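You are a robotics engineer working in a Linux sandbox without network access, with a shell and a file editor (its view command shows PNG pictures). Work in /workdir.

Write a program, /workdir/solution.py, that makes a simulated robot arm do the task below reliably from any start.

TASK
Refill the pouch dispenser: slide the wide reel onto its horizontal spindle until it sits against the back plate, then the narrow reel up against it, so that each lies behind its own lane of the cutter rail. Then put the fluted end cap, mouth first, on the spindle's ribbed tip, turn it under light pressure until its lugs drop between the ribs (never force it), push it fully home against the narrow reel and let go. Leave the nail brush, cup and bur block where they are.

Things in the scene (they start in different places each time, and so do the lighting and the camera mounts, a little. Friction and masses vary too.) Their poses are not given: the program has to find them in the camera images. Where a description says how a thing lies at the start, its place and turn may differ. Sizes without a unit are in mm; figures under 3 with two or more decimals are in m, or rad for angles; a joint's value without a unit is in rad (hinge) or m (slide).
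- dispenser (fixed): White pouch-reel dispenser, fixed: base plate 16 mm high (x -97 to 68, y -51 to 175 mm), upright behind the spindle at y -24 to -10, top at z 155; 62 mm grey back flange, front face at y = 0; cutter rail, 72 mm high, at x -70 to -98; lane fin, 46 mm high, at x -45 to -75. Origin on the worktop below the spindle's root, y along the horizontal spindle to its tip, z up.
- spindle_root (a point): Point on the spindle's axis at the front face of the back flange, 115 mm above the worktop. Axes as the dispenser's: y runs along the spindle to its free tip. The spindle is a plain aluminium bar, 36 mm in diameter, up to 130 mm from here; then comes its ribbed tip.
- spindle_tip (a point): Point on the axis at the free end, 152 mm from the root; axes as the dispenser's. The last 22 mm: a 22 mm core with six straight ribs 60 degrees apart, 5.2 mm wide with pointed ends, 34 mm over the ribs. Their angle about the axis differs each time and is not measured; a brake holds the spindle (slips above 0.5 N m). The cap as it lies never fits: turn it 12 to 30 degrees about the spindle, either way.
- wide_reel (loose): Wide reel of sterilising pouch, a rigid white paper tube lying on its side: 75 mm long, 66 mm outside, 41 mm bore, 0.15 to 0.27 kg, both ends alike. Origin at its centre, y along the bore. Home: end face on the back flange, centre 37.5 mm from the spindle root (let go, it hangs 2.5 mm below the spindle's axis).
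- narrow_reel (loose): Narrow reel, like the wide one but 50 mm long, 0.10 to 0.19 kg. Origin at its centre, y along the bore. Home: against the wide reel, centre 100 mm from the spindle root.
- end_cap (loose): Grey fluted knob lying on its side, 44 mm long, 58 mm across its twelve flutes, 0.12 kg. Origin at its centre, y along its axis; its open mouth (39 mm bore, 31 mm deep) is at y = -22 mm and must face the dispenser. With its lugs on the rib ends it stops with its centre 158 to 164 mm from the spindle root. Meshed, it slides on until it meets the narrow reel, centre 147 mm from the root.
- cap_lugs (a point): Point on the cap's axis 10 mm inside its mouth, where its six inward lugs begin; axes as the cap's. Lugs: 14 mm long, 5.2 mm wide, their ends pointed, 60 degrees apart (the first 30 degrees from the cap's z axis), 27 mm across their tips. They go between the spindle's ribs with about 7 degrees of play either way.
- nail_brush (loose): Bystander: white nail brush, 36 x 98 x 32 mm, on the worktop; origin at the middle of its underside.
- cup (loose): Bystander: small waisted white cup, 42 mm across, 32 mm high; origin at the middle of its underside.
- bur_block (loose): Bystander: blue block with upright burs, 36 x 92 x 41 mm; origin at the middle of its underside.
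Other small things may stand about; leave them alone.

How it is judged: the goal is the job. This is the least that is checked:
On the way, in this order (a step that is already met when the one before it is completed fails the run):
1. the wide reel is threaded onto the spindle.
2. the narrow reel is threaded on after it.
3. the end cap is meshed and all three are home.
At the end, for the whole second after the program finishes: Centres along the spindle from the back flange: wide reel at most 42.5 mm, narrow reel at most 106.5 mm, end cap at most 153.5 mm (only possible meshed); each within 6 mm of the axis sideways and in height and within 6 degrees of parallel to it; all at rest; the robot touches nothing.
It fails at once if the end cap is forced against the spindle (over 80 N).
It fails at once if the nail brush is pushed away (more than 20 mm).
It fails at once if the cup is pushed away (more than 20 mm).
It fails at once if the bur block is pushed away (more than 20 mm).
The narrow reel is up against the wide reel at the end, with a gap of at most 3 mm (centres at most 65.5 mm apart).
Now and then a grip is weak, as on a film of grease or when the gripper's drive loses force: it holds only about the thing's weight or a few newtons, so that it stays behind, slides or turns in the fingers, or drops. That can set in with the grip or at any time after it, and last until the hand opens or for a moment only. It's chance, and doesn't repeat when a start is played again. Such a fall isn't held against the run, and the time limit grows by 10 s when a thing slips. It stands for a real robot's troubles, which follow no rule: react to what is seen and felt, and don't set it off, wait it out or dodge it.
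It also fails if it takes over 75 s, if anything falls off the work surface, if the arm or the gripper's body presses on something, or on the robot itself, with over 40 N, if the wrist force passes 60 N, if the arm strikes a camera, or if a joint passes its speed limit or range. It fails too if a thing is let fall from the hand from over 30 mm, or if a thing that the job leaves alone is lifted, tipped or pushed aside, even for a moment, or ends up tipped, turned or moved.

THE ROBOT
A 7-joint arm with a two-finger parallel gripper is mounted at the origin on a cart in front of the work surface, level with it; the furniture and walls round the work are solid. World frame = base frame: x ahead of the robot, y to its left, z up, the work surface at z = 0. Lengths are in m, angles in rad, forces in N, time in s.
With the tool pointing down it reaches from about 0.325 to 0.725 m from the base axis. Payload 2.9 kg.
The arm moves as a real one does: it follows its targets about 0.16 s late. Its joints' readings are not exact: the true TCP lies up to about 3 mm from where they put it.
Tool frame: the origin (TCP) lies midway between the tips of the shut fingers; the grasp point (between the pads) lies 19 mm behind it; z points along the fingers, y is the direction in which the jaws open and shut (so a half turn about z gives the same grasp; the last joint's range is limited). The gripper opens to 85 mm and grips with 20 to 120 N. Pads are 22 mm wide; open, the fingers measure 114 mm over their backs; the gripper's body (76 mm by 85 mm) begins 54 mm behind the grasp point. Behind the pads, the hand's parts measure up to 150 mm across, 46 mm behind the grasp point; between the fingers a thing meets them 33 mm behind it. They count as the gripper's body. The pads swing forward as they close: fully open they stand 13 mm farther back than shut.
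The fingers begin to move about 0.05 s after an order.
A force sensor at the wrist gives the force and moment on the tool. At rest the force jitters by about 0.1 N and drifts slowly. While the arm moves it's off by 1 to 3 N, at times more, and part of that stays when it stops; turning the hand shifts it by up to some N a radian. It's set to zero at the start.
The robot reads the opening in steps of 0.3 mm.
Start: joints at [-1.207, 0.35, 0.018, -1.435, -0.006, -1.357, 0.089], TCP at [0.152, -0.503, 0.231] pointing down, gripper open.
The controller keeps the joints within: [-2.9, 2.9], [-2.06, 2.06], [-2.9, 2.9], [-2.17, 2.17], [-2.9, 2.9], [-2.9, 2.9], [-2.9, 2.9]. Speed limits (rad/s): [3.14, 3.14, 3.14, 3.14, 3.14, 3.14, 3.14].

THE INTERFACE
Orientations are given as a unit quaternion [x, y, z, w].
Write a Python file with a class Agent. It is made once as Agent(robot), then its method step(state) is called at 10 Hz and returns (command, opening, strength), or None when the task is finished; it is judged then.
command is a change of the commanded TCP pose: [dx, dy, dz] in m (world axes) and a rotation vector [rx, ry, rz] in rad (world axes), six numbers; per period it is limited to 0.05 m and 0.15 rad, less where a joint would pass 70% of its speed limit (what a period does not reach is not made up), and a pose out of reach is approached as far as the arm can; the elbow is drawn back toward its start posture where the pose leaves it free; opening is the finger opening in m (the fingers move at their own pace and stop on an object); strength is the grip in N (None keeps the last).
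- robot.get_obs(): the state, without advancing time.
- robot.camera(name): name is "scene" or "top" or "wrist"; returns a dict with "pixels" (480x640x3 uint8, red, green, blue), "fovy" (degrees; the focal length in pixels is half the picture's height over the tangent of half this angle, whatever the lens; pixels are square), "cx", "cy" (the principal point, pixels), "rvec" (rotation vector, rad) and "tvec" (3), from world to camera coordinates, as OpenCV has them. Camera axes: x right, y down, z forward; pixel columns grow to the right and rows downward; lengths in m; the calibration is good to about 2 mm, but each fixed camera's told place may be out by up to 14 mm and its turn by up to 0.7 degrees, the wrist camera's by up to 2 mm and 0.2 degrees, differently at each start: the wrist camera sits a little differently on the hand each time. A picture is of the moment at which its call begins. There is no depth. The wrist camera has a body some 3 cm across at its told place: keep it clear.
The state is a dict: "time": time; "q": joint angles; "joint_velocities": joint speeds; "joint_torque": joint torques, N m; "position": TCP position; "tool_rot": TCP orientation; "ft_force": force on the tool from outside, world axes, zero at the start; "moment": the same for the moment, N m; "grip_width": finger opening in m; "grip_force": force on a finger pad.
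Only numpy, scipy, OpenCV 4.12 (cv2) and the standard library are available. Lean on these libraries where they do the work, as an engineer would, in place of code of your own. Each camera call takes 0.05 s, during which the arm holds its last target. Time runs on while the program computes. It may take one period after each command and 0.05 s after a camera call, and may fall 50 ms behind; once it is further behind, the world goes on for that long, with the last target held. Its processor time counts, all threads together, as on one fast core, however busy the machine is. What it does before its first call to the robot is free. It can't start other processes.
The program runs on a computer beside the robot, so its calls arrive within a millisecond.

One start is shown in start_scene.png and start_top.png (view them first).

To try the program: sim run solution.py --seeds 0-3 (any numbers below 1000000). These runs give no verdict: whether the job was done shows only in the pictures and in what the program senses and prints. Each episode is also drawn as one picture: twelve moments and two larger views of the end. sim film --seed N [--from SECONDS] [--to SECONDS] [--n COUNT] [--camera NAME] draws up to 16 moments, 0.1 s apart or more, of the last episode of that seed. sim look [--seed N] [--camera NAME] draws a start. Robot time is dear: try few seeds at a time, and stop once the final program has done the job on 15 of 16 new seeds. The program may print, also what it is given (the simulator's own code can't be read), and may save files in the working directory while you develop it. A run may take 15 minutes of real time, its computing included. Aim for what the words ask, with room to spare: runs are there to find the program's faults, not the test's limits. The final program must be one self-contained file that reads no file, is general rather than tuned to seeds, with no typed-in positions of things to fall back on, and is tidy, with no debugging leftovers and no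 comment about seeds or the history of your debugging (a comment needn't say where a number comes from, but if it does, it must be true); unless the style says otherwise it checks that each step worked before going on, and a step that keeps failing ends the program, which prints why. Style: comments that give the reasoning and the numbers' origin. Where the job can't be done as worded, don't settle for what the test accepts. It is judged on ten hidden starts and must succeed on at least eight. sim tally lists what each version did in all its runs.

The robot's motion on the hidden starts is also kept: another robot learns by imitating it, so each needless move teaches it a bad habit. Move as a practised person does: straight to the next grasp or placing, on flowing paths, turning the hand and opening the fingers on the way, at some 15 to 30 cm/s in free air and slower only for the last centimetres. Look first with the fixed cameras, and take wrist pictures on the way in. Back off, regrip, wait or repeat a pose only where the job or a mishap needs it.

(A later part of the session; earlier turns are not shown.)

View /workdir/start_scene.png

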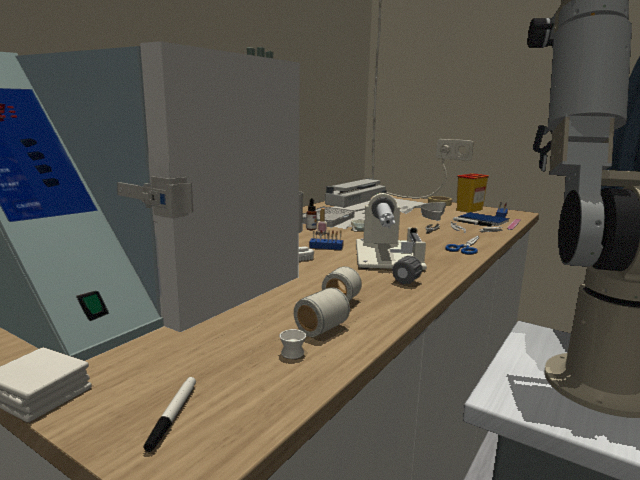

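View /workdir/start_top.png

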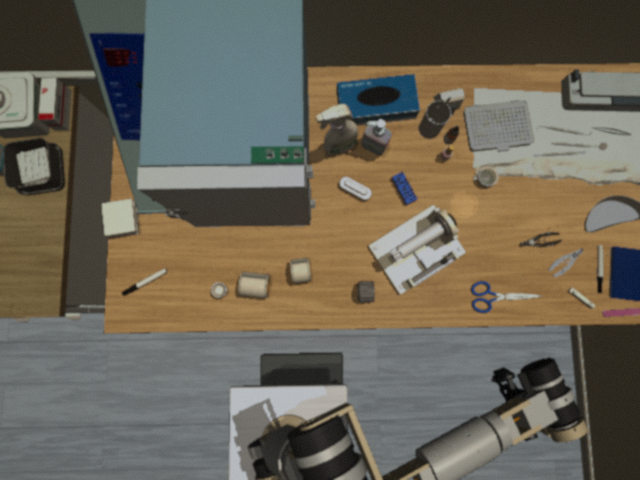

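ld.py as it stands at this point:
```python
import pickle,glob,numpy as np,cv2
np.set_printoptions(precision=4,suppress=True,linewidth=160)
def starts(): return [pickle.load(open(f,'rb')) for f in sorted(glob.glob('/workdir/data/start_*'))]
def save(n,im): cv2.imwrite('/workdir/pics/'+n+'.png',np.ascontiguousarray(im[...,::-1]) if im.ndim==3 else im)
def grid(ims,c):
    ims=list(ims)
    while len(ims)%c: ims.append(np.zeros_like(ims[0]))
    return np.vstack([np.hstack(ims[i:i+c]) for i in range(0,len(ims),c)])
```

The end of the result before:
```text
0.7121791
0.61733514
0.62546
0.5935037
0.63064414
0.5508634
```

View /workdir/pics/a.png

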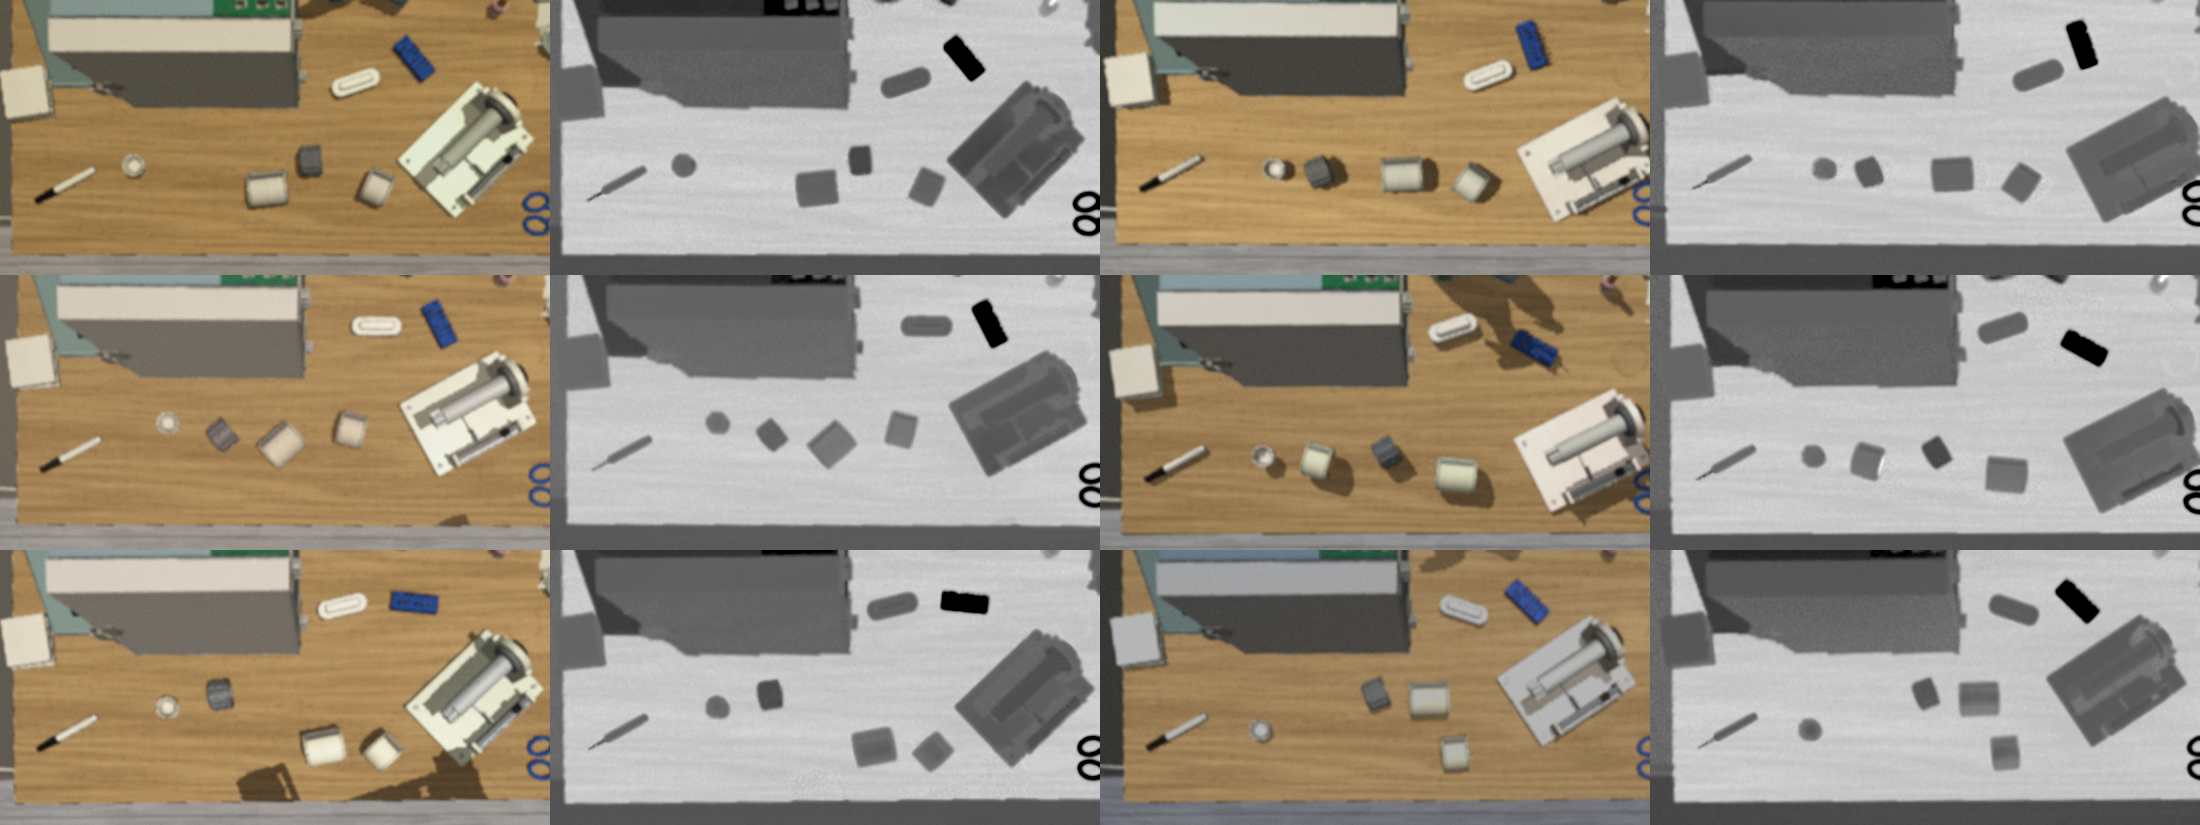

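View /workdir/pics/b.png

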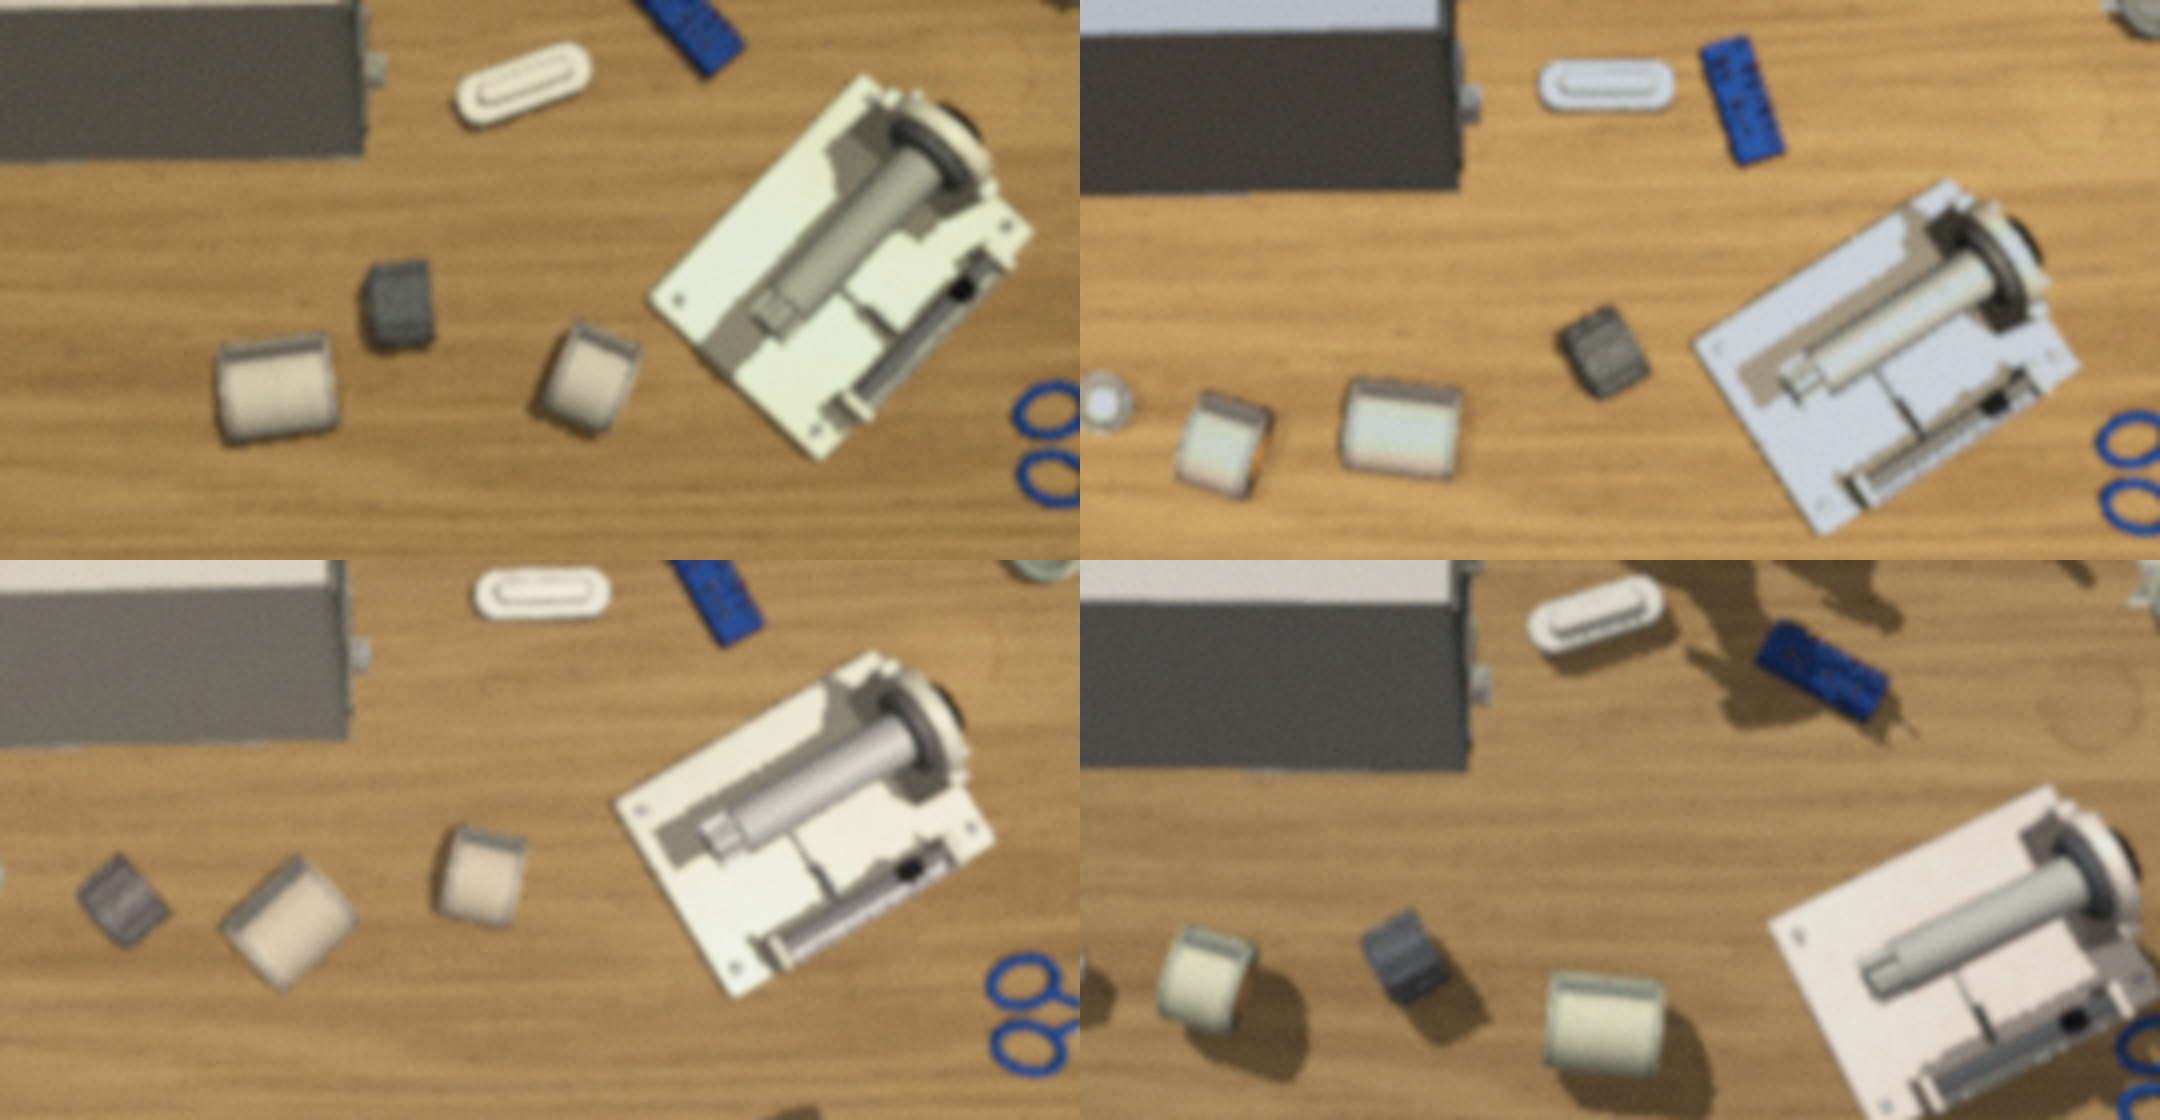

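```bash
cd /workdir; cat > ex1.py <<'E'
import pickle,time,numpy as np,cv2
from scipy.spatial.transform import Rotation as R
def plan(c,z,x0=.31,x1=.62,y0=-.6,y1=.4,res=.002):
    f=240/np.tan(np.radians(c['fovy'])/2);K=np.array([[f,0,c['cx']],[0,f,c['cy']],[0,0,1]])
    Rm=R.from_rotvec(c['rvec']).as_matrix()
    A=np.array([[res,0,x0],[0,res,y0],[0,0,z]])
    H=K@(Rm@A+np.outer(c['tvec'],[0,0,1]))
    return cv2.warpPerspective(c['pixels'],H,(int((x1-x0)/res),int((y1-y0)/res)),flags=cv2.INTER_CUBIC|cv2.WARP_INVERSE_MAP),A
def blobs(c,z):
    p,A=plan(c,z);g=cv2.GaussianBlur(p.astype(np.float32),(0,0),.8)+4
    ch=np.log(g[...,0]/g[...,2]);m=((ch<np.median(ch)-.25)&(ch>np.median(ch)-1.0)).astype(np.uint8)
    m=cv2.morphologyEx(m,cv2.MORPH_OPEN,np.ones((5,5)))
    out=[]
    for k in cv2.findContours(m,cv2.RETR_EXTERNAL,cv2.CHAIN_APPROX_NONE)[0]:
        (u,v),(w,h),a=cv2.minAreaRect(k);a=np.radians(a)
        if w>h:w,h,a=h,w,a+np.pi/2
        out.append(((A@[u,v,1])[:2],w*2,h*2,a))
    return out
def down(yaw): return R.from_euler('z',yaw)*R.from_euler('x',np.pi)
class Agent:
    def __init__(s,robot): s.r=robot;s.g=None;s.log=[];s.ims=[];s.op=.085;s.f=40
    def step(s,st):
        s.st=st
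        if s.g is None:
            s.p=np.array(st['position']);s.R=R.from_quat(st['tool_rot']);s.g=s.run()
        try: p,Rr=next(s.g)
        except StopIteration:
            pickle.dump((s.log,s.ims),open(f'/workdir/data/ex_{time.time():.0f}.pkl','wb'));return None
        c=np.r_[p-s.p,(Rr*s.R.inv()).as_rotvec()];s.p,s.R=p,Rr
        s.log.append((st,p,Rr.as_quat(),s.op))
        return c,s.op,s.f
    def snap(s,tag,n='wrist'): s.ims.append((tag,s.r.camera(n),s.r.get_obs()))
    def go(s,p,Rr,T,tag=None,hold=0):
        p0,R0=s.p,s.R;n=int(T*10);rv=(Rr*R0.inv()).as_rotvec()
        for i in range(1,n+1+hold):
            t=min(i/n,1);u=t*t*(3-2*t)
            if tag and i%3==0:s.snap(tag)
            yield p0+u*(np.array(p)-p0),R.from_rotvec(rv*u)*R0
    def run(s):
        c=s.r.camera('top');s.snap('top','top');s.snap('scene','scene')
        B=blobs(c,.033);print(B)
        f=lambda w,h,B=B:min(B,key=lambda b:abs(b[1]-w)+abs(b[2]-h))
        D=f(165,235,blobs(c,.016));a=(D[3]+np.pi/2)%np.pi-np.pi/2
        ex=np.array([np.cos(a),np.sin(a)]);ey=np.array([-ex[1],ex[0]]);o=D[0]+.0145*ex-.058*ey
        print(o,a)
        Rd=down(a-np.pi/2)
        yield from s.go([*(o+.1*ey),.22],Rd,2.2,'over')
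        yield from s.go([*(o+.21*ey),.18],Rd,1,'over2',4)
        for nm,b,sw in(('wide',f(66,75),0),('narrow',f(50,66),1),('cap',f(42,56),1)):
            ya=(b[3]+sw*np.pi/2+np.pi/2)%np.pi-np.pi/2-np.pi/2
            yield from s.go([*b[0],.13],down(ya),1.5,nm+'_app',4)
            yield from s.go([*b[0],.075],down(ya),.6,nm+'_app',4)
            yield from s.go([*b[0],.018],down(ya),1.2,nm+'_down',4)
            s.op=0.03
            yield from s.go(s.p,s.R,1,nm+'_grip')
            yield from s.go([*b[0],.11],down(ya),1,nm+'_lift',3)
            yield from s.go([*(o+.225*ey),.10],Rd,1.2,nm+'_pre',6);s.snap('scene','scene')
            if nm=='cap':
                for an in(-.75,0.3,0):
                    Q=R.from_rotvec(np.r_[ey,0]*an);cc=np.r_[o+.225*ey,.115]
                    yield from s.go(cc+Q.apply([0,0,-.015]),Q*Rd,1.5,'tilt',3);s.snap('scene','scene')
            yield from s.go([*b[0],.11],down(ya),1.2)
            yield from s.go([*b[0],.022],down(ya),1,None,3)
            for i in range(40):
                if s.st['ft_force'][2]>8:break
                yield s.p-[0,0,.0004],s.R
            yield from s.go(s.p,s.R,.5)
            s.op=.085
            yield from s.go(s.p,s.R,.6)
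            yield from s.go([*b[0],.13],down(ya),1)
E
sim run ex1.py --seeds 0; ls data/ex* pics
```

```text
seed 0: stopped at 58.75 s: the program stopped with an error, or used up its computing time (58.75 s)
  peaks (forces smoothed over 0.04 s; joint_speed as a share of its limit): {'wrist_N': 17.78, 'joint_speed': 0.63}
  printed:
    Traceback (most recent call last):
      File "/workdir/ex1.py", line 26, in step
        try: p,Rr=next(s.g)
                  ~~~~^^^^^
    StopIteration
    
    During handling of the above exception, another exception occurred:
    
    Traceback (most recent call last):
      File "/workdir/ex1.py", line 28, in step
        pickle.dump((s.log,s.ims),open(f'/workdir/data/ex_{time.time():.0f}.pkl','wb'));return None
        ~~~~~~~~~~~^^^^^^^^^^^^^^^^^^^^^^^^^^^^^^^^^^^^^^^^^^^^^^^^^^^^^^^^^^^^^^^^^^^^
    OSError: [Errno 27] File too large
    [(array([0.4638    , 0.36740002]), 16.994115829467773, 74.23745727539062, np.float64(0.46364759064071176)), (array([0.456, 0.215]), 40.0, 46.0, np.float64(3.141592653589793)), (array([0.41744826, 0.10662067]), 57.194156646728516, 65.36476135253906, np.float64(1.1902899955148822)), (array([ 0.45321179, -0.01524701]), 67.46537780761719, 80.26426696777344, np.float64(0.7086262865473526)), (array([0.607, 0.105]), 22.0, 338.0, np.float64(3.141592653589793)), (array([ 0.455, -0.186]), 48.0, 54.0, np.float64(1.5707963267948966)), (array([ 0.4867236 , -0.37156375]), 168.0665740966797, 246.45933532714844, np.float64(0.4453010073121286)), (array([ 0.384, -0.585]), 20.0, 30.0, np.float64(3.141592653589793))]
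    [ 0.52645364 -0.4210378 ] 0.44487047403240343
seed 0 drawn, picture: /workdir/pics/film_17_0.png
1 run
data/ex_1799221350.pkl

pics:
a.png
b.png
film_17_0.png
scenes.png
tops.png
```

```bash
cd /workdir; ls -la data/ex*; python3 - <<'E'
s=open('ex1.py').read()
s=s.replace("s.ims.append((tag,s.r.camera(n),s.r.get_obs()))","c=s.r.camera(n);c['pixels']=cv2.imencode('.jpg',c['pixels'],[1,97,cv2.IMWRITE_JPEG_SAMPLING_FACTOR,cv2.IMWRITE_JPEG_SAMPLING_FACTOR_444])[1];s.ims.append((tag,c,s.r.get_obs()))")
open('ex1.py','w').write(s)
E
```

View /workdir/pics/film_17_0.png

```text
-rw-r--r-- 1 agent agent 67108864 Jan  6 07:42 data/ex_1799221350.pkl
```

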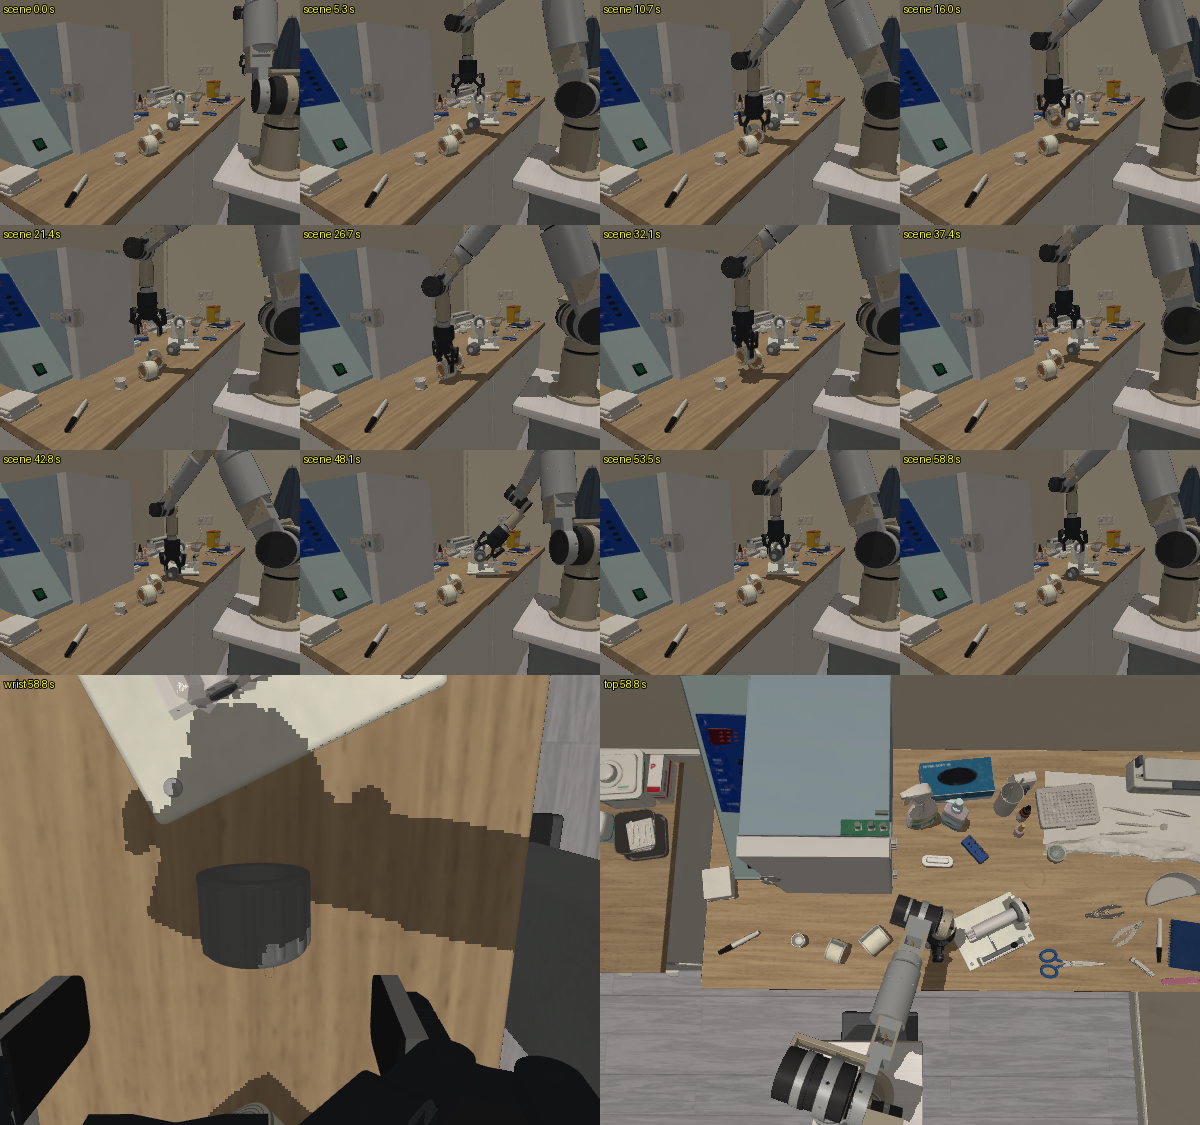

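```bash
cd /workdir; cat > t2.py <<'E'
from ld import *
u=pickle._Unpickler(open(glob.glob('data/ex_*')[0],'rb'))
try:u.load()
except Exception as e: print(repr(e))
st=u.metastack
print([[type(x) for x in m][:4] for m in st],[len(m) for m in st])
log=st[0][0];ims=[x for x in st[1] if isinstance(x,tuple) and len(x)==3]
pickle.dump((log,ims),open('data/e1.pkl','wb'))
print(len(log),[(i,x[0]) for i,x in enumerate(ims)])
from scipy.spatial.transform import Rotation as R
for s,p,q,op in log[:260:2]:
    print('%.2f'%s['time'],p*1000//.1/10,((s['position']-p)*1000).round(1),np.degrees((R.from_quat(s['tool_rot'])*R.from_quat(q).inv()).as_rotvec()).round(1),s['ft_force'].round(1),s['moment'].round(2),round(s['grip_width']*1000,1),round(s['grip_force']),s['q'][6].round(2))
E
python3 t2.py
```

```text
EOFError()
[[<class 'list'>, <class 'list'>], [<class 'tuple'>, <class 'tuple'>, <class 'tuple'>, <class 'tuple'>], [<class 'str'>, <class 'numpy.ndarray'>]] [2, 74, 2]
528 [(0, 'top'), (1, 'scene'), (2, 'over'), (3, 'over'), (4, 'over'), (5, 'over'), (6, 'over'), (7, 'over'), (8, 'over'), (9, 'over2'), (10, 'over2'), (11, 'over2'), (12, 'over2'), (13, 'wide_app'), (14, 'wide_app'), (15, 'wide_app'), (16, 'wide_app'), (17, 'wide_app'), (18, 'wide_app'), (19, 'wide_app'), (20, 'wide_app'), (21, 'wide_app'), (22, 'wide_down'), (23, 'wide_down'), (24, 'wide_down'), (25, 'wide_down'), (26, 'wide_down'), (27, 'wide_grip'), (28, 'wide_grip'), (29, 'wide_grip'), (30, 'wide_lift'), (31, 'wide_lift'), (32, 'wide_lift'), (33, 'wide_lift'), (34, 'wide_pre'), (35, 'wide_pre'), (36, 'wide_pre'), (37, 'wide_pre'), (38, 'wide_pre'), (39, 'wide_pre'), (40, 'scene'), (41, 'narrow_app'), (42, 'narrow_app'), (43, 'narrow_app'), (44, 'narrow_app'), (45, 'narrow_app'), (46, 'narrow_app'), (47, 'narrow_app'), (48, 'narrow_app'), (49, 'narrow_app'), (50, 'narrow_down'), (51, 'narrow_down'), (52, 'narrow_down'), (53, 'narrow_down'), (54, 'narrow_down'), (55, 'narrow_grip'), (56, 'narrow_grip'), (57, 'narrow_grip'),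 (58, 'narrow_lift'), (59, 'narrow_lift'), (60, 'narrow_lift'), (61, 'narrow_lift'), (62, 'narrow_pre'), (63, 'narrow_pre'), (64, 'narrow_pre'), (65, 'narrow_pre'), (66, 'narrow_pre'), (67, 'narrow_pre'), (68, 'scene'), (69, 'cap_app'), (70, 'cap_app'), (71, 'cap_app')]
0.00 [ 153.3 -499.5  228.4] [-2.  -1.   0.1] [ 0.   0.  -0.1] [0. 0. 0.] [-0.   -0.   -0.01] 85.5 0 0.09
0.35 [ 168.1 -491.9  228.1] [-16.7  -8.5   1. ] [-0.1  0.  -0.5] [-1.   0.   0.1] [-0.01  0.08  0.  ] 84.9 0 0.09
0.60 [ 194.9 -478.2  227.4] [-31.5 -18.6   4.5] [-0.4 -0.  -1. ] [-1.1 -0.4  0.1] [-0.02  0.03 -0.02] 84.9 0 0.12
0.85 [ 230.7 -459.9  226.4] [-36.5 -21.6   4.1] [-0.3 -0.1 -0.8] [ 0.1 -0.6  0.1] [-0.   -0.01 -0.  ] 84.9 0 0.16
1.05 [ 272.5 -438.5  225.4] [-52.1 -29.1   4.2] [-0.3  0.  -1.6] [-0.9  0.  -0.1] [-0.    0.05 -0.02] 84.9 0 0.22
1.30 [ 317.3 -415.7  224.2] [-50.3 -28.4   4.5] [-0.3 -0.1 -1.1] [-1.1 -0.2 -0.3] [-0.01  0.03 -0.01] 84.9 0 0.3
1.55 [ 362.1 -392.8  223.1] [-50.9 -25.4   5.1] [-0.3 -0.1 -1.3] [-0.4  0.7 -0. ] [ 0.04  0.03 -0.  ] 84.9 0 0.39
1.75 [ 403.9 -371.4  222. ] [-53.9 -28.4   5.6] [-0.5 -0.2 -1.5] [-0.2  0.7 -0.5] [ 0.02  0.03 -0.  ] 84.9 0 0.46
2.00 [ 439.7 -353.1  221.1] [-43.3 -22.9   5.1] [-0.4 -0.2 -1. ] [-0.4 -0.1 -0.1] [0.   0.04 0.01] 84.9 0 0.53
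2.25 [ 466.5 -339.4  220.4] [-30.3 -17.2   3.6] [-0.3 -0.1 -0.7] [0.6 0.9 0.4] [ 0.09 -0.03 -0.01] 84.9 0 0.59
2.45 [ 481.4 -331.8  220. ] [-21.5 -13.6   3.3] [-0.3 -0.1 -0.6] [-0.2  0.6 -0.3] [ 0.02  0.01 -0.  ] 84.9 0 0.63
2.70 [ 482.  -328.   218.8] [-3.8 -7.7  3.9] [-0.3 -0.1 -0.1] [-0.2  0.4 -0.6] [0.   0.   0.01] 84.9 0 0.66
2.90 [ 473.1 -309.4  211.3] [  9.9 -21.7  11.2] [-0.4 -0.1  0.1] [ 0.3 -0.3  1.2] [-0.   -0.01 -0.  ] 84.9 0 0.66
3.15 [ 459.7 -281.2  199.9] [ 13.7 -38.6  14.2] [-0.4  0.1 -0.4] [ 0.3 -0.2 -0.2] [ 0.   -0.01  0.  ] 84.9 0 0.67
3.40 [ 446.3 -253.   188.6] [ 13.8 -37.5  14.9] [-0.4  0.2 -0.3] [-0.5 -0.6  0.1] [-0.02 -0.   -0.01] 84.9 0 0.7
3.60 [ 437.4 -234.3  181.1] [ 13.1 -29.5  12.8] [-0.4  0.1  0. ] [-0.6  0.2 -0.9] [0.02 0.02 0.01] 84.9 0 0.73
3.85 [ 436.  -231.5  179.9] [ 3.7 -9.4  5.5] [-0.3  0.1  0.1] [-0.1  0.  -0. ] [ 0.02  0.03 -0.01] 84.9 0 0.75
4.10 [ 436.  -231.5  179.9] [ 0.5 -2.9  3. ] [-0.4 -0.   0. ] [-0.2  0.3 -0.1] [ 0.04  0.01 -0.  ] 84.9 0 0.76
4.30 [ 436.3 -228.8  179.3] [-0.1 -5.1  3.5] [-0.4 -0.1 -0.2] [-0.   0.3 -0.1] [0.01 0.02 0.01] 84.9 0 0.76
4.50 [ 437.8 -209.   174.7] [ -1.9 -23.5   7.3] [-0.4 -0.1 -1.5] [ 0.1  0.1 -0.2] [ 0.01 -0.01  0.01] 84.9 0 0.75
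4.75 [ 440.5 -175.5  167. ] [ -5.1 -43.9  11.4] [-0.4 -0.1 -3.2] [-0.4 -1.   0.3] [-0.02  0.    0.01] 84.9 0 0.77
5.00 [ 443.7 -134.2  157.4] [ -1.5 -44.   13.2] [-0.3 -0.2 -2.8] [ 0.6 -0.1 -0. ] [ 0.03 -0.01  0.01] 84.9 0 0.79
5.20 [447.1 -91.4 147.6] [ -3.2 -53.7  14.9] [-0.1 -0.2 -3.8] [-0.1 -0.8 -0.6] [-0.01  0.    0.01] 84.9 0 0.83
5.45 [450.2 -53.2 138.7] [ -2.9 -47.8  13.7] [-0.1 -0.2 -3.3] [-0.5 -0.1  0.2] [ 0. -0.  0.] 84.9 0 0.88
5.70 [452.3 -25.8 132.4] [ -1.5 -30.2  10.5] [-0.1 -0.2 -1.9] [0.1 1.4 0.3] [ 0.12 -0.   -0.  ] 84.9 0 0.92
5.90 [453.2 -15.3 129.9] [ -0.6 -19.8   9. ] [-0.3 -0.5 -1.3] [-0.3 -0.7  0.4] [ 0.02  0.02 -0.  ] 84.9 0 0.95
6.15 [453.2 -15.3 129.9] [ 0.6 -2.7  4.4] [-0.3 -0.3  0.1] [-0.2  0.3  0. ] [ 0.03  0.01 -0.01] 84.9 0 0.97
6.40 [453.2 -15.3 129.9] [-0.6 -2.8  2.4] [-0.5 -0.1  0.1] [-0.2  0.1 -0.2] [0.02 0.02 0.01] 84.9 0 0.97
6.60 [453.2 -15.3 115.7] [-1.6 -2.8 15.3] [-0.4  0.   0.1] [-0.4  0.   0.1] [0.   0.02 0.  ] 84.9 0 0.96
6.85 [453.2 -15.3  89.2] [ 3.1 -2.2 32. ] [-0.3 -0.5  0. ] [0.4 0.1 0.9] [ 0.01 -0.01  0.01] 84.9 0 0.96
7.05 [453.2 -15.3  74.9] [ 1.3 -2.1 23.9] [-0.3 -0.3  0. ] [-0.3 -0.3  0.3] [ 0.01  0.04 -0.  ] 84.9 0 0.96
7.30 [453.2 -15.3  74.9] [ 0.4 -2.2  5.9] [-0.3 -0.2  0. ] [-0.2 -0.1 -0.5] [ 0.01  0.03 -0.  ] 84.9 0 0.96
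7.55 [453.2 -15.3  74.9] [ 0.2 -2.2  3. ] [-0.3 -0.2  0. ] [ 0.   0.1 -0. ] [0.   0.01 0.01] 84.9 0 0.96
7.75 [453.2 -15.3  70.7] [-0.6 -2.2  6.4] [-0.3 -0.1  0. ] [-0.1  0.2 -0.1] [ 0.03  0.01 -0.  ] 84.9 0 0.95
8.00 [453.2 -15.3  60.2] [ 0.4 -2.2 13.7] [-0.3 -0.2  0. ] [-0.4  0.1  0.2] [ 0.03  0.02 -0.  ] 84.9 0 0.95
8.20 [453.2 -15.3  46.4] [ 1.1 -2.1 19.3] [-0.3 -0.3  0. ] [-0.6  0.2  0.3] [-0.01  0.02  0.01] 84.9 0 0.95
8.45 [453.2 -15.3  32.7] [ 0.5 -2.1 19.4] [-0.3 -0.2  0. ] [-0.7  0.1  0.4] [-0.    0.01 -0.01] 84.9 0 0.94
8.70 [453.2 -15.3  22.2] [ 0.3 -2.2 15.1] [-0.3 -0.2  0. ] [-0.3 -0.2  0.2] [0.01 0.02 0.01] 84.9 0 0.94
8.90 [453.2 -15.3  18. ] [ 0.2 -2.1  9.7] [-0.3 -0.2  0. ] [-0.3 -0.1 -0.3] [0.01 0.02 0.01] 84.9 0 0.94
9.15 [453.2 -15.3  18. ] [ 0.2 -2.2  3.7] [-0.3 -0.2  0. ] [-0.3 -0.  -0. ] [0.01 0.01 0.01] 84.9 0 0.94
9.40 [453.2 -15.3  18. ] [-0.3 -2.2  2.6] [-0.3 -0.1  0. ] [-0.3  0.   0.1] [ 0.    0.01 -0.01] 84.9 0 0.93
9.60 [453.2 -15.3  18. ] [-0.9 -2.3  2.2] [-0.3 -0.1  0. ] [-0.2 -0.1  0.2] [0.01 0.02 0.01] 79.3 0 0.93
9.85 [453.2 -15.3  18. ] [-0.7 -3.   2.4] [-0.3 -0.2  0.1] [ 0.5 -0.4  3.5] [-0.03 -0.06 -0.  ] 64.7 46 0.92
10.05 [453.2 -15.3  18. ] [-0.7 -2.9  2.4] [-0.3 -0.1  0.1] [-0.3 -0.4  3. ] [-0.01  0.05  0.01] 64.7 46 0.92
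10.30 [453.2 -15.3  18. ] [-0.7 -2.9  2.4] [-0.3 -0.1  0.1] [-0.3 -0.4  1.5] [-0.01  0.04  0.  ] 64.7 46 0.92
10.55 [453.2 -15.3  18. ] [-0.7 -2.9  2.4] [-0.3 -0.1  0.1] [-0.5 -0.3  0.1] [-0.04  0.09  0.02] 64.7 46 0.92
10.75 [453.2 -15.3  27.5] [-0.5 -2.8 -7. ] [-0.3 -0.1 -0.1] [-0.4 -0.2 -2.1] [-0.01  0.01  0.01] 64.7 46 0.92
11.00 [453.2 -15.3  50.3] [ -0.2  -2.3 -23.7] [-0.3  0.  -0. ] [-0.1  0.  -3.3] [0.01 0.02 0.  ] 64.7 46 0.92
11.20 [453.2 -15.3  77.6] [  0.3  -2.2 -30.9] [-0.3 -0.1  0. ] [-0.9  0.7 -3. ] [0.02 0.04 0.01] 64.7 46 0.92
11.45 [453.2 -15.3 100.4] [  0.4  -2.1 -26.1] [-0.3 -0.2  0. ] [-0.2 -0.3 -3.2] [ 0.    0.01 -0.  ] 64.7 46 0.91
11.70 [453.2 -15.3 109.9] [  0.5  -1.9 -10.1] [-0.3 -0.2 -0. ] [-0.4 -0.2 -2.1] [ 0.01  0.02 -0.02] 64.7 46 0.91
11.90 [453.2 -15.3 109.9] [ 0.3 -1.9  0.1] [-0.3 -0.2 -0. ] [ 0.2 -0.1 -2.2] [0.02 0.01 0.  ] 64.7 46 0.91
12.15 [452.7 -19.3 109.8] [0.6 1.9 2.6] [-0.3 -0.2  0.3] [ 0.   0.1 -2.5] [ 0.01 -0.01  0.  ] 64.7 46 0.91
12.35 [449.5 -47.  108.4] [ 3.5 28.   4.2] [-0.4 -0.2  2.5] [-0.1  0.6 -2.4] [0.04 0.01 0.  ] 64.7 46 0.91
12.60 [444.3 -91.5 106.2] [ 6.1 50.3  6.8] [-0.3 -0.2  4.1] [ 0.2  1.6 -1.9] [ 0.08 -0.01 -0.  ] 64.7 46 0.88
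12.85 [ 438.4 -141.7  103.7] [ 6.4 50.1  7.4] [-0.4 -0.3  3.8] [-0.8  0.1 -2.1] [ 0.01  0.   -0.  ] 64.7 46 0.83
13.05 [ 433.3 -186.3  101.5] [ 7.5 54.7  7.1] [-0.4 -0.2  4.3] [-0.1 -0.2 -2.1] [ 0.03 -0.   -0.01] 64.7 46 0.78
13.30 [ 430.  -214.   100.1] [ 4.6 31.4  6.1] [-0.5 -0.4  2.4] [ 0.6  0.2 -2.8] [ 0.03  0.   -0.01] 64.7 46 0.73
13.55 [ 429.6 -218.    99.9] [0.5 3.3 4.1] [-0.4 -0.3  0.3] [-0.2  0.3 -2.4] [-0.01  0.01  0.  ] 64.7 46 0.7
13.75 [ 429.6 -218.    99.9] [-0.7 -3.   3.3] [-0.4 -0.2 -0.2] [-0.3 -0.4 -2.3] [-0.06  0.02 -0.01] 64.7 46 0.69
14.00 [ 429.6 -218.    99.9] [ 0.7 -1.3  2.6] [-0.2 -0.2 -0.1] [-0.   0.9 -2.1] [ 0.07 -0.03 -0.01] 64.7 46 0.69
14.25 [ 430.  -214.   100.1] [ 0.6 -6.1  2.3] [-0.3 -0.1 -0.3] [-0.3  0.3 -2.1] [ 0.01  0.   -0.  ] 64.7 46 0.7
14.50 [ 433.3 -186.3  101.5] [ -2.4 -31.9   0.5] [-0.4 -0.  -2.2] [-0.5 -0.3 -2. ] [-0.05  0.03 -0.  ] 64.7 46 0.7
14.70 [ 438.4 -141.7  103.7] [ -6.1 -54.2  -0.3] [-0.3  0.  -4. ] [-0.2 -0.5 -2.8] [-0.06  0.    0.  ] 64.7 46 0.73
14.90 [444.3 -91.5 106.2] [ -6.5 -63.6  -0.3] [-0.3 -0.1 -4.6] [-0.9 -0.6 -2.8] [-0.03  0.01 -0.01] 64.7 46 0.77
15.10 [449.5 -47.  108.4] [ -5.7 -59.7   0.1] [-0.3 -0.1 -4.3] [-0.6  1.  -1.6] [-0.    0.01  0.01] 64.7 46 0.83
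15.30 [452.7 -19.3 109.8] [ -2.6 -39.    1. ] [-0.3 -0.3 -2.6] [-0.7  0.  -2.6] [-0.01  0.    0.  ] 64.7 46 0.88
15.50 [453.2 -15.3 107.5] [  0.1 -11.1   4.7] [-0.3 -0.3 -0.5] [-0.1  0.7 -1.9] [ 0.1   0.01 -0.01] 64.7 46 0.91
15.70 [453.2 -15.3  90.9] [-0.4 -2.9 20.7] [-0.3 -0.2  0. ] [-0.2  0.3 -2.1] [ 0.02  0.02 -0.  ] 64.7 46 0.93
15.90 [453.2 -15.3  65.9] [ 0.3 -1.4 33.6] [-0.3 -0.3  0.2] [ 0.1  0.5 -2.1] [0.02 0.01 0.  ] 64.7 46 0.93
16.10 [453.2 -15.3  41. ] [ 0.3 -2.7 34.7] [-0.4 -0.2  0.1] [ 0.1  0.1 -2.2] [0.02 0.02 0.01] 64.7 46 0.93
16.30 [453.2 -15.3  24.4] [ 0.3 -2.9 26.5] [-0.5 -0.1  0.2] [-0.2 -0.5 -2.6] [-0.    0.02 -0.  ] 64.7 46 0.92
16.50 [453.2 -15.3  22. ] [ 0.1 -2.4 10.2] [-0.4 -0.1  0.1] [-0.1  0.3 -2.7] [0.02 0.01 0.  ] 64.7 46 0.92
16.70 [453.2 -15.3  22. ] [ 0.3 -2.3  3.9] [-0.3 -0.2  0. ] [-0.5  0.3 -2.5] [0.02 0.01 0.01] 64.7 46 0.92
16.90 [453.2 -15.3  21.2] [ 0.2 -2.2  3.7] [-0.3 -0.2  0. ] [-0.1  0.2 -2.3] [ 0.02 -0.    0.01] 64.7 46 0.92
17.10 [453.2 -15.3  20.4] [-0.  -2.2  3.6] [-0.3 -0.2  0. ] [-0.1  0.2 -2.1] [0.   0.01 0.01] 64.7 46 0.92
17.30 [453.2 -15.3  19.5] [-0.2 -2.2  3.6] [-0.3 -0.1  0. ] [-0.4  0.  -2.3] [ 0.01 -0.   -0.  ] 64.7 46 0.91
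17.50 [453.2 -15.3  18.7] [-0.3 -2.2  3.5] [-0.3 -0.1  0. ] [-0.4 -0.2 -2.4] [-0.01  0.01 -0.  ] 64.7 46 0.91
17.70 [453.2 -15.3  17.9] [-0.3 -2.2  3.5] [-0.3 -0.1  0. ] [-0.5 -0.1 -2.5] [-0.02  0.03  0.  ] 64.7 46 0.91
17.90 [453.2 -15.3  17.1] [-0.4 -2.2  3.5] [-0.3 -0.1  0. ] [-0.4  0.2 -2.5] [0.01 0.03 0.  ] 64.7 46 0.91
18.10 [453.2 -15.3  16.3] [-0.4 -2.3  4. ] [-0.3 -0.1  0. ] [-1.4  0.5  5.5] [0.14 0.24 0.01] 64.7 46 0.91
18.30 [453.2 -15.3  16.3] [-0.3 -2.3  3.9] [-0.3 -0.2  0. ] [-2.7  1.2 13.2] [0.26 0.48 0.  ] 64.7 47 0.91
18.50 [453.2 -15.3  16.3] [-0.3 -2.3  3.9] [-0.3 -0.2  0. ] [-2.8  1.2 15.1] [ 0.29  0.46 -0.01] 64.7 47 0.91
18.70 [453.2 -15.3  16.3] [-0.3 -2.3  3.9] [-0.3 -0.2  0. ] [-3.5  1.3 15.2] [ 0.28  0.62 -0.  ] 64.7 48 0.9
18.90 [453.2 -15.3  16.3] [-0.4 -2.4  2.4] [-0.3 -0.2  0. ] [-0.2  0.1  0. ] [ 0.01  0.03 -0.  ] 83.8 0 0.9
19.10 [453.2 -15.3  16.3] [-0.6 -2.3  2.2] [-0.3 -0.1  0. ] [ 0.  -0.1  0. ] [ 0.02  0.01 -0.  ] 84.9 0 0.9
19.30 [453.2 -15.3  19.5] [ 0.1 -2.2 -0.6] [-0.3 -0.2  0. ] [-0.3  0.1 -0. ] [0.03 0.01 0.  ] 84.9 0 0.9
19.50 [453.2 -15.3  40.9] [ -0.2  -2.3 -21.1] [-0.3 -0.   0. ] [ 0.   0.2 -0.6] [ 0.01 -0.   -0.  ] 84.9 0 0.9
19.70 [453.2 -15.3  73.1] [ -0.5  -2.6 -36.5] [-0.3  0.  -0.1] [-0.2 -0.2 -0.7] [0.01 0.01 0.02] 84.9 0 0.9
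19.90 [453.2 -15.3 105.4] [  0.1  -1.6 -39.1] [-0.1 -0.1 -0.1] [-1.1 -0.3  0. ] [ 0.01 -0.01  0.02] 84.9 0 0.9
20.10 [453.2 -15.3 126.8] [  0.3  -1.1 -28.6] [-0.  -0.1 -0.2] [ 0.1 -0.7 -0. ] [0.   0.01 0.01] 84.9 0 0.9
20.30 [452.7 -13.7 129.9] [ 0.8 -3.  -7.7] [-0.1 -0.2  0.7] [-0.2  0.4  0.6] [0.02 0.   0.01] 84.9 0 0.91
20.50 [449.4  -2.6 129.9] [  3.4 -13.5   0.9] [-0.2 -0.1  5.6] [-0.2 -0.1 -0.1] [0.   0.01 0.01] 84.9 0 0.93
20.75 [443.9  16.3 129.9] [  8.3 -26.5   3.8] [-0.4 -0.3 10.3] [-1.  -0.8 -0.5] [-0.05  0.03  0.01] 84.9 0 1.03
21.00 [437.1  39.6 129.9] [ 11.4 -29.7   5.3] [-0.6 -0.4 12.9] [-0.5 -0.   0.1] [ 0.03  0.02 -0.01] 84.9 0 1.23
21.20 [430.   63.7 129.9] [ 12.6 -35.6   5.4] [-0.6 -0.3 14.9] [ 0.2 -0.2  0.7] [0.03 0.02 0.  ] 84.9 0 1.46
21.45 [423.7  85.2 129.9] [ 11.2 -28.8   5.4] [-0.6 -0.2 13.5] [-0.2 -0.  -0. ] [0.02 0.01 0.  ] 84.9 0 1.73
21.70 [419.1 100.6 129.9] [  8.7 -19.9   5.4] [-0.5 -0.1  9.2] [-0.2 -0.4  0.1] [-0.01  0.01 -0.01] 84.9 0 2.0
21.90 [417.4 106.6 129.9] [  6.2 -11.4   5.4] [-0.5 -0.1  4.8] [0.1 0.1 0.4] [ 0.01  0.02 -0.  ] 84.9 0 2.16
22.15 [417.4 106.6 129.9] [ 3.  -2.7  5. ] [-0.4 -0.1  0.5] [ 0.2  0.3 -0.3] [ 0.04 -0.   -0.  ] 84.9 0 2.26
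22.40 [417.4 106.6 129.9] [ 0.9 -2.8  3.5] [-0.4  0.1 -0.1] [0.2 0.2 0. ] [-0.  0.  0.] 84.9 0 2.27
22.60 [417.4 106.6 115.7] [ 0.4 -2.  16.9] [-0.3  0.1 -0. ] [0.1 0.2 0.2] [ 0.01 -0.   -0.  ] 84.9 0 2.27
22.85 [417.4 106.6  89.2] [ 0.9 -1.9 32.7] [-0.2 -0.1 -0. ] [0.7 0.4 0.4] [ 0.01 -0.    0.01] 84.9 0 2.27
23.05 [417.4 106.6  74.9] [ 0.5 -2.1 24.3] [-0.3  0.1 -0. ] [-0.6 -0.3  0.7] [-0.01  0.   -0.  ] 84.9 0 2.26
23.30 [417.4 106.6  74.9] [ 0.2 -2.2  6. ] [-0.3  0.2 -0. ] [0.2 0.2 0. ] [0.01 0.01 0.02] 84.9 0 2.26
23.55 [417.4 106.6  74.9] [ 0.3 -2.1  3.1] [-0.3  0.2  0. ] [0.3 0.2 0.2] [0.01 0.01 0.01] 84.9 0 2.26
23.75 [417.4 106.6  70.7] [ 0.2 -2.   7. ] [-0.3  0.2  0. ] [0.  0.1 0.1] [ 0.01 -0.01  0.01] 84.9 0 2.26
24.00 [417.4 106.6  60.2] [ 0.2 -2.1 13.6] [-0.3  0.2  0. ] [ 0.  -0.   0.1] [ 0.   -0.01  0.01] 84.9 0 2.26
24.20 [417.4 106.6  46.4] [ 0.4 -2.4 18.9] [-0.4  0.2  0. ] [ 0.3 -0.   0.3] [ 0.   -0.02 -0.  ] 84.9 0 2.26
24.45 [417.4 106.6  32.7] [ 0.3 -2.3 19.3] [-0.3  0.2  0. ] [-0.3 -0.3  0.3] [-0.    0.01 -0.  ] 84.9 0 2.26
24.70 [417.4 106.6  22.2] [ 0.2 -2.2 15.1] [-0.3  0.2  0. ] [-0.2  0.2  0.1] [ 0.01 -0.01 -0.  ] 84.9 0 2.25
24.90 [417.4 106.6  18. ] [ 0.2 -2.1  9.7] [-0.3  0.2  0. ] [-0.   0.2 -0.1] [0. 0. 0.] 84.9 0 2.25
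25.15 [417.4 106.6  18. ] [ 0.2 -2.2  3.7] [-0.3  0.2  0. ] [ 0.2 -0.1 -0.2] [ 0.01 -0.    0.01] 84.9 0 2.25
25.40 [417.4 106.6  18. ] [ 0.2 -2.2  2.8] [-0.3  0.2  0. ] [ 0.2 -0.  -0.1] [ 0.01 -0.    0.  ] 84.9 0 2.25
25.60 [417.4 106.6  18. ] [-0.2 -2.2  2.7] [-0.3  0.3  0. ] [-0.8 -0.2  1.9] [ 0.12  0.4  -0.02] 79.3 1 2.25
25.85 [417.4 106.6  18. ] [ 1.2 -1.8  3. ] [-0.2  0.   0. ] [0.1 0.3 8.6] [ 0.01  0.05 -0.02] 64.7 47 2.25
26.05 [417.4 106.6  18. ] [ 1.2 -1.8  3. ] [-0.2  0.   0. ] [0.2 0.8 9.3] [ 0.09  0.02 -0.  ] 64.7 47 2.25
26.30 [417.4 106.6  18. ] [ 1.2 -1.8  3. ] [-0.2  0.   0. ] [ 0.1  0.5 10.1] [ 0.01  0.06 -0.01] 64.7 47 2.25
26.55 [417.4 106.6  18. ] [ 1.2 -1.8  3. ] [-0.2  0.   0. ] [ 0.1  0.4 10.6] [ 0.03  0.08 -0.  ] 64.7 47 2.25
26.75 [417.4 106.6  27.5] [ 1.2 -1.8 -6.5] [-0.2  0.   0. ] [ 0.1  0.5 10.9] [ 0.03  0.06 -0.01] 64.7 47 2.25
27.00 [417.4 106.6  50.3] [ -4.2  -3.2 -25.5] [-0.4  0.8  0.1] [-0.7 -0.2 -1.8] [-0.    0.02 -0.01] 64.7 46 2.25
27.20 [417.4 106.6  77.6] [ -1.4  -2.1 -32. ] [-0.3  0.5  0.1] [-0.4 -0.1 -1.3] [ 0.03 -0.01  0.01] 64.7 46 2.26
27.45 [417.4 106.6 100.4] [ -0.1  -2.  -26.6] [-0.3  0.3  0. ] [ 0.4  0.1 -1. ] [0.02 0.   0.01] 64.7 46 2.26
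27.70 [417.4 106.6 109.9] [  0.2  -1.9 -10.4] [-0.3  0.2  0. ] [ 0.1  0.  -1.5] [ 0.02 -0.   -0.01] 64.7 46 2.27
27.90 [417.4 106.6 109.9] [ 0.2 -2.2  0.1] [-0.3  0.2  0. ] [ 0.4 -0.1 -1.1] [ 0.02 -0.01 -0.01] 64.7 46 2.27
28.15 [417.6 100.2 109.8] [-0.2  3.9  2.7] [-0.3  0.2 -0.9] [ 0.2  0.1 -1.6] [ 0.03 -0.02  0.  ] 64.7 46 2.27
28.35 [419.3  55.9 108.4] [-0.5 43.9  5. ] [-0.3  0.1 -6.4] [ 0.1  1.1 -1.6] [ 0.08 -0.01  0.01] 64.7 46 2.24
28.60 [422.  -15.5 106.2] [ 1.  82.   7.6] [ -0.2  -0.2 -11.2] [ 0.4  0.8 -2.4] [ 0.1 -0.   0. ] 64.7 46 2.07
28.85 [425.  -95.9 103.7] [ 1.4 83.8  9.4] [ -0.5  -0.4 -13. ] [-0.2 -1.9 -1.7] [-0.05  0.    0.01] 64.7 46 1.72
29.05 [ 427.7 -167.3  101.5] [-1.3 90.8  8.9] [ -0.5  -0.2 -12.7] [ 0.3  0.3 -0.5] [ 0.01  0.01 -0.  ] 64.7 46 1.37
```

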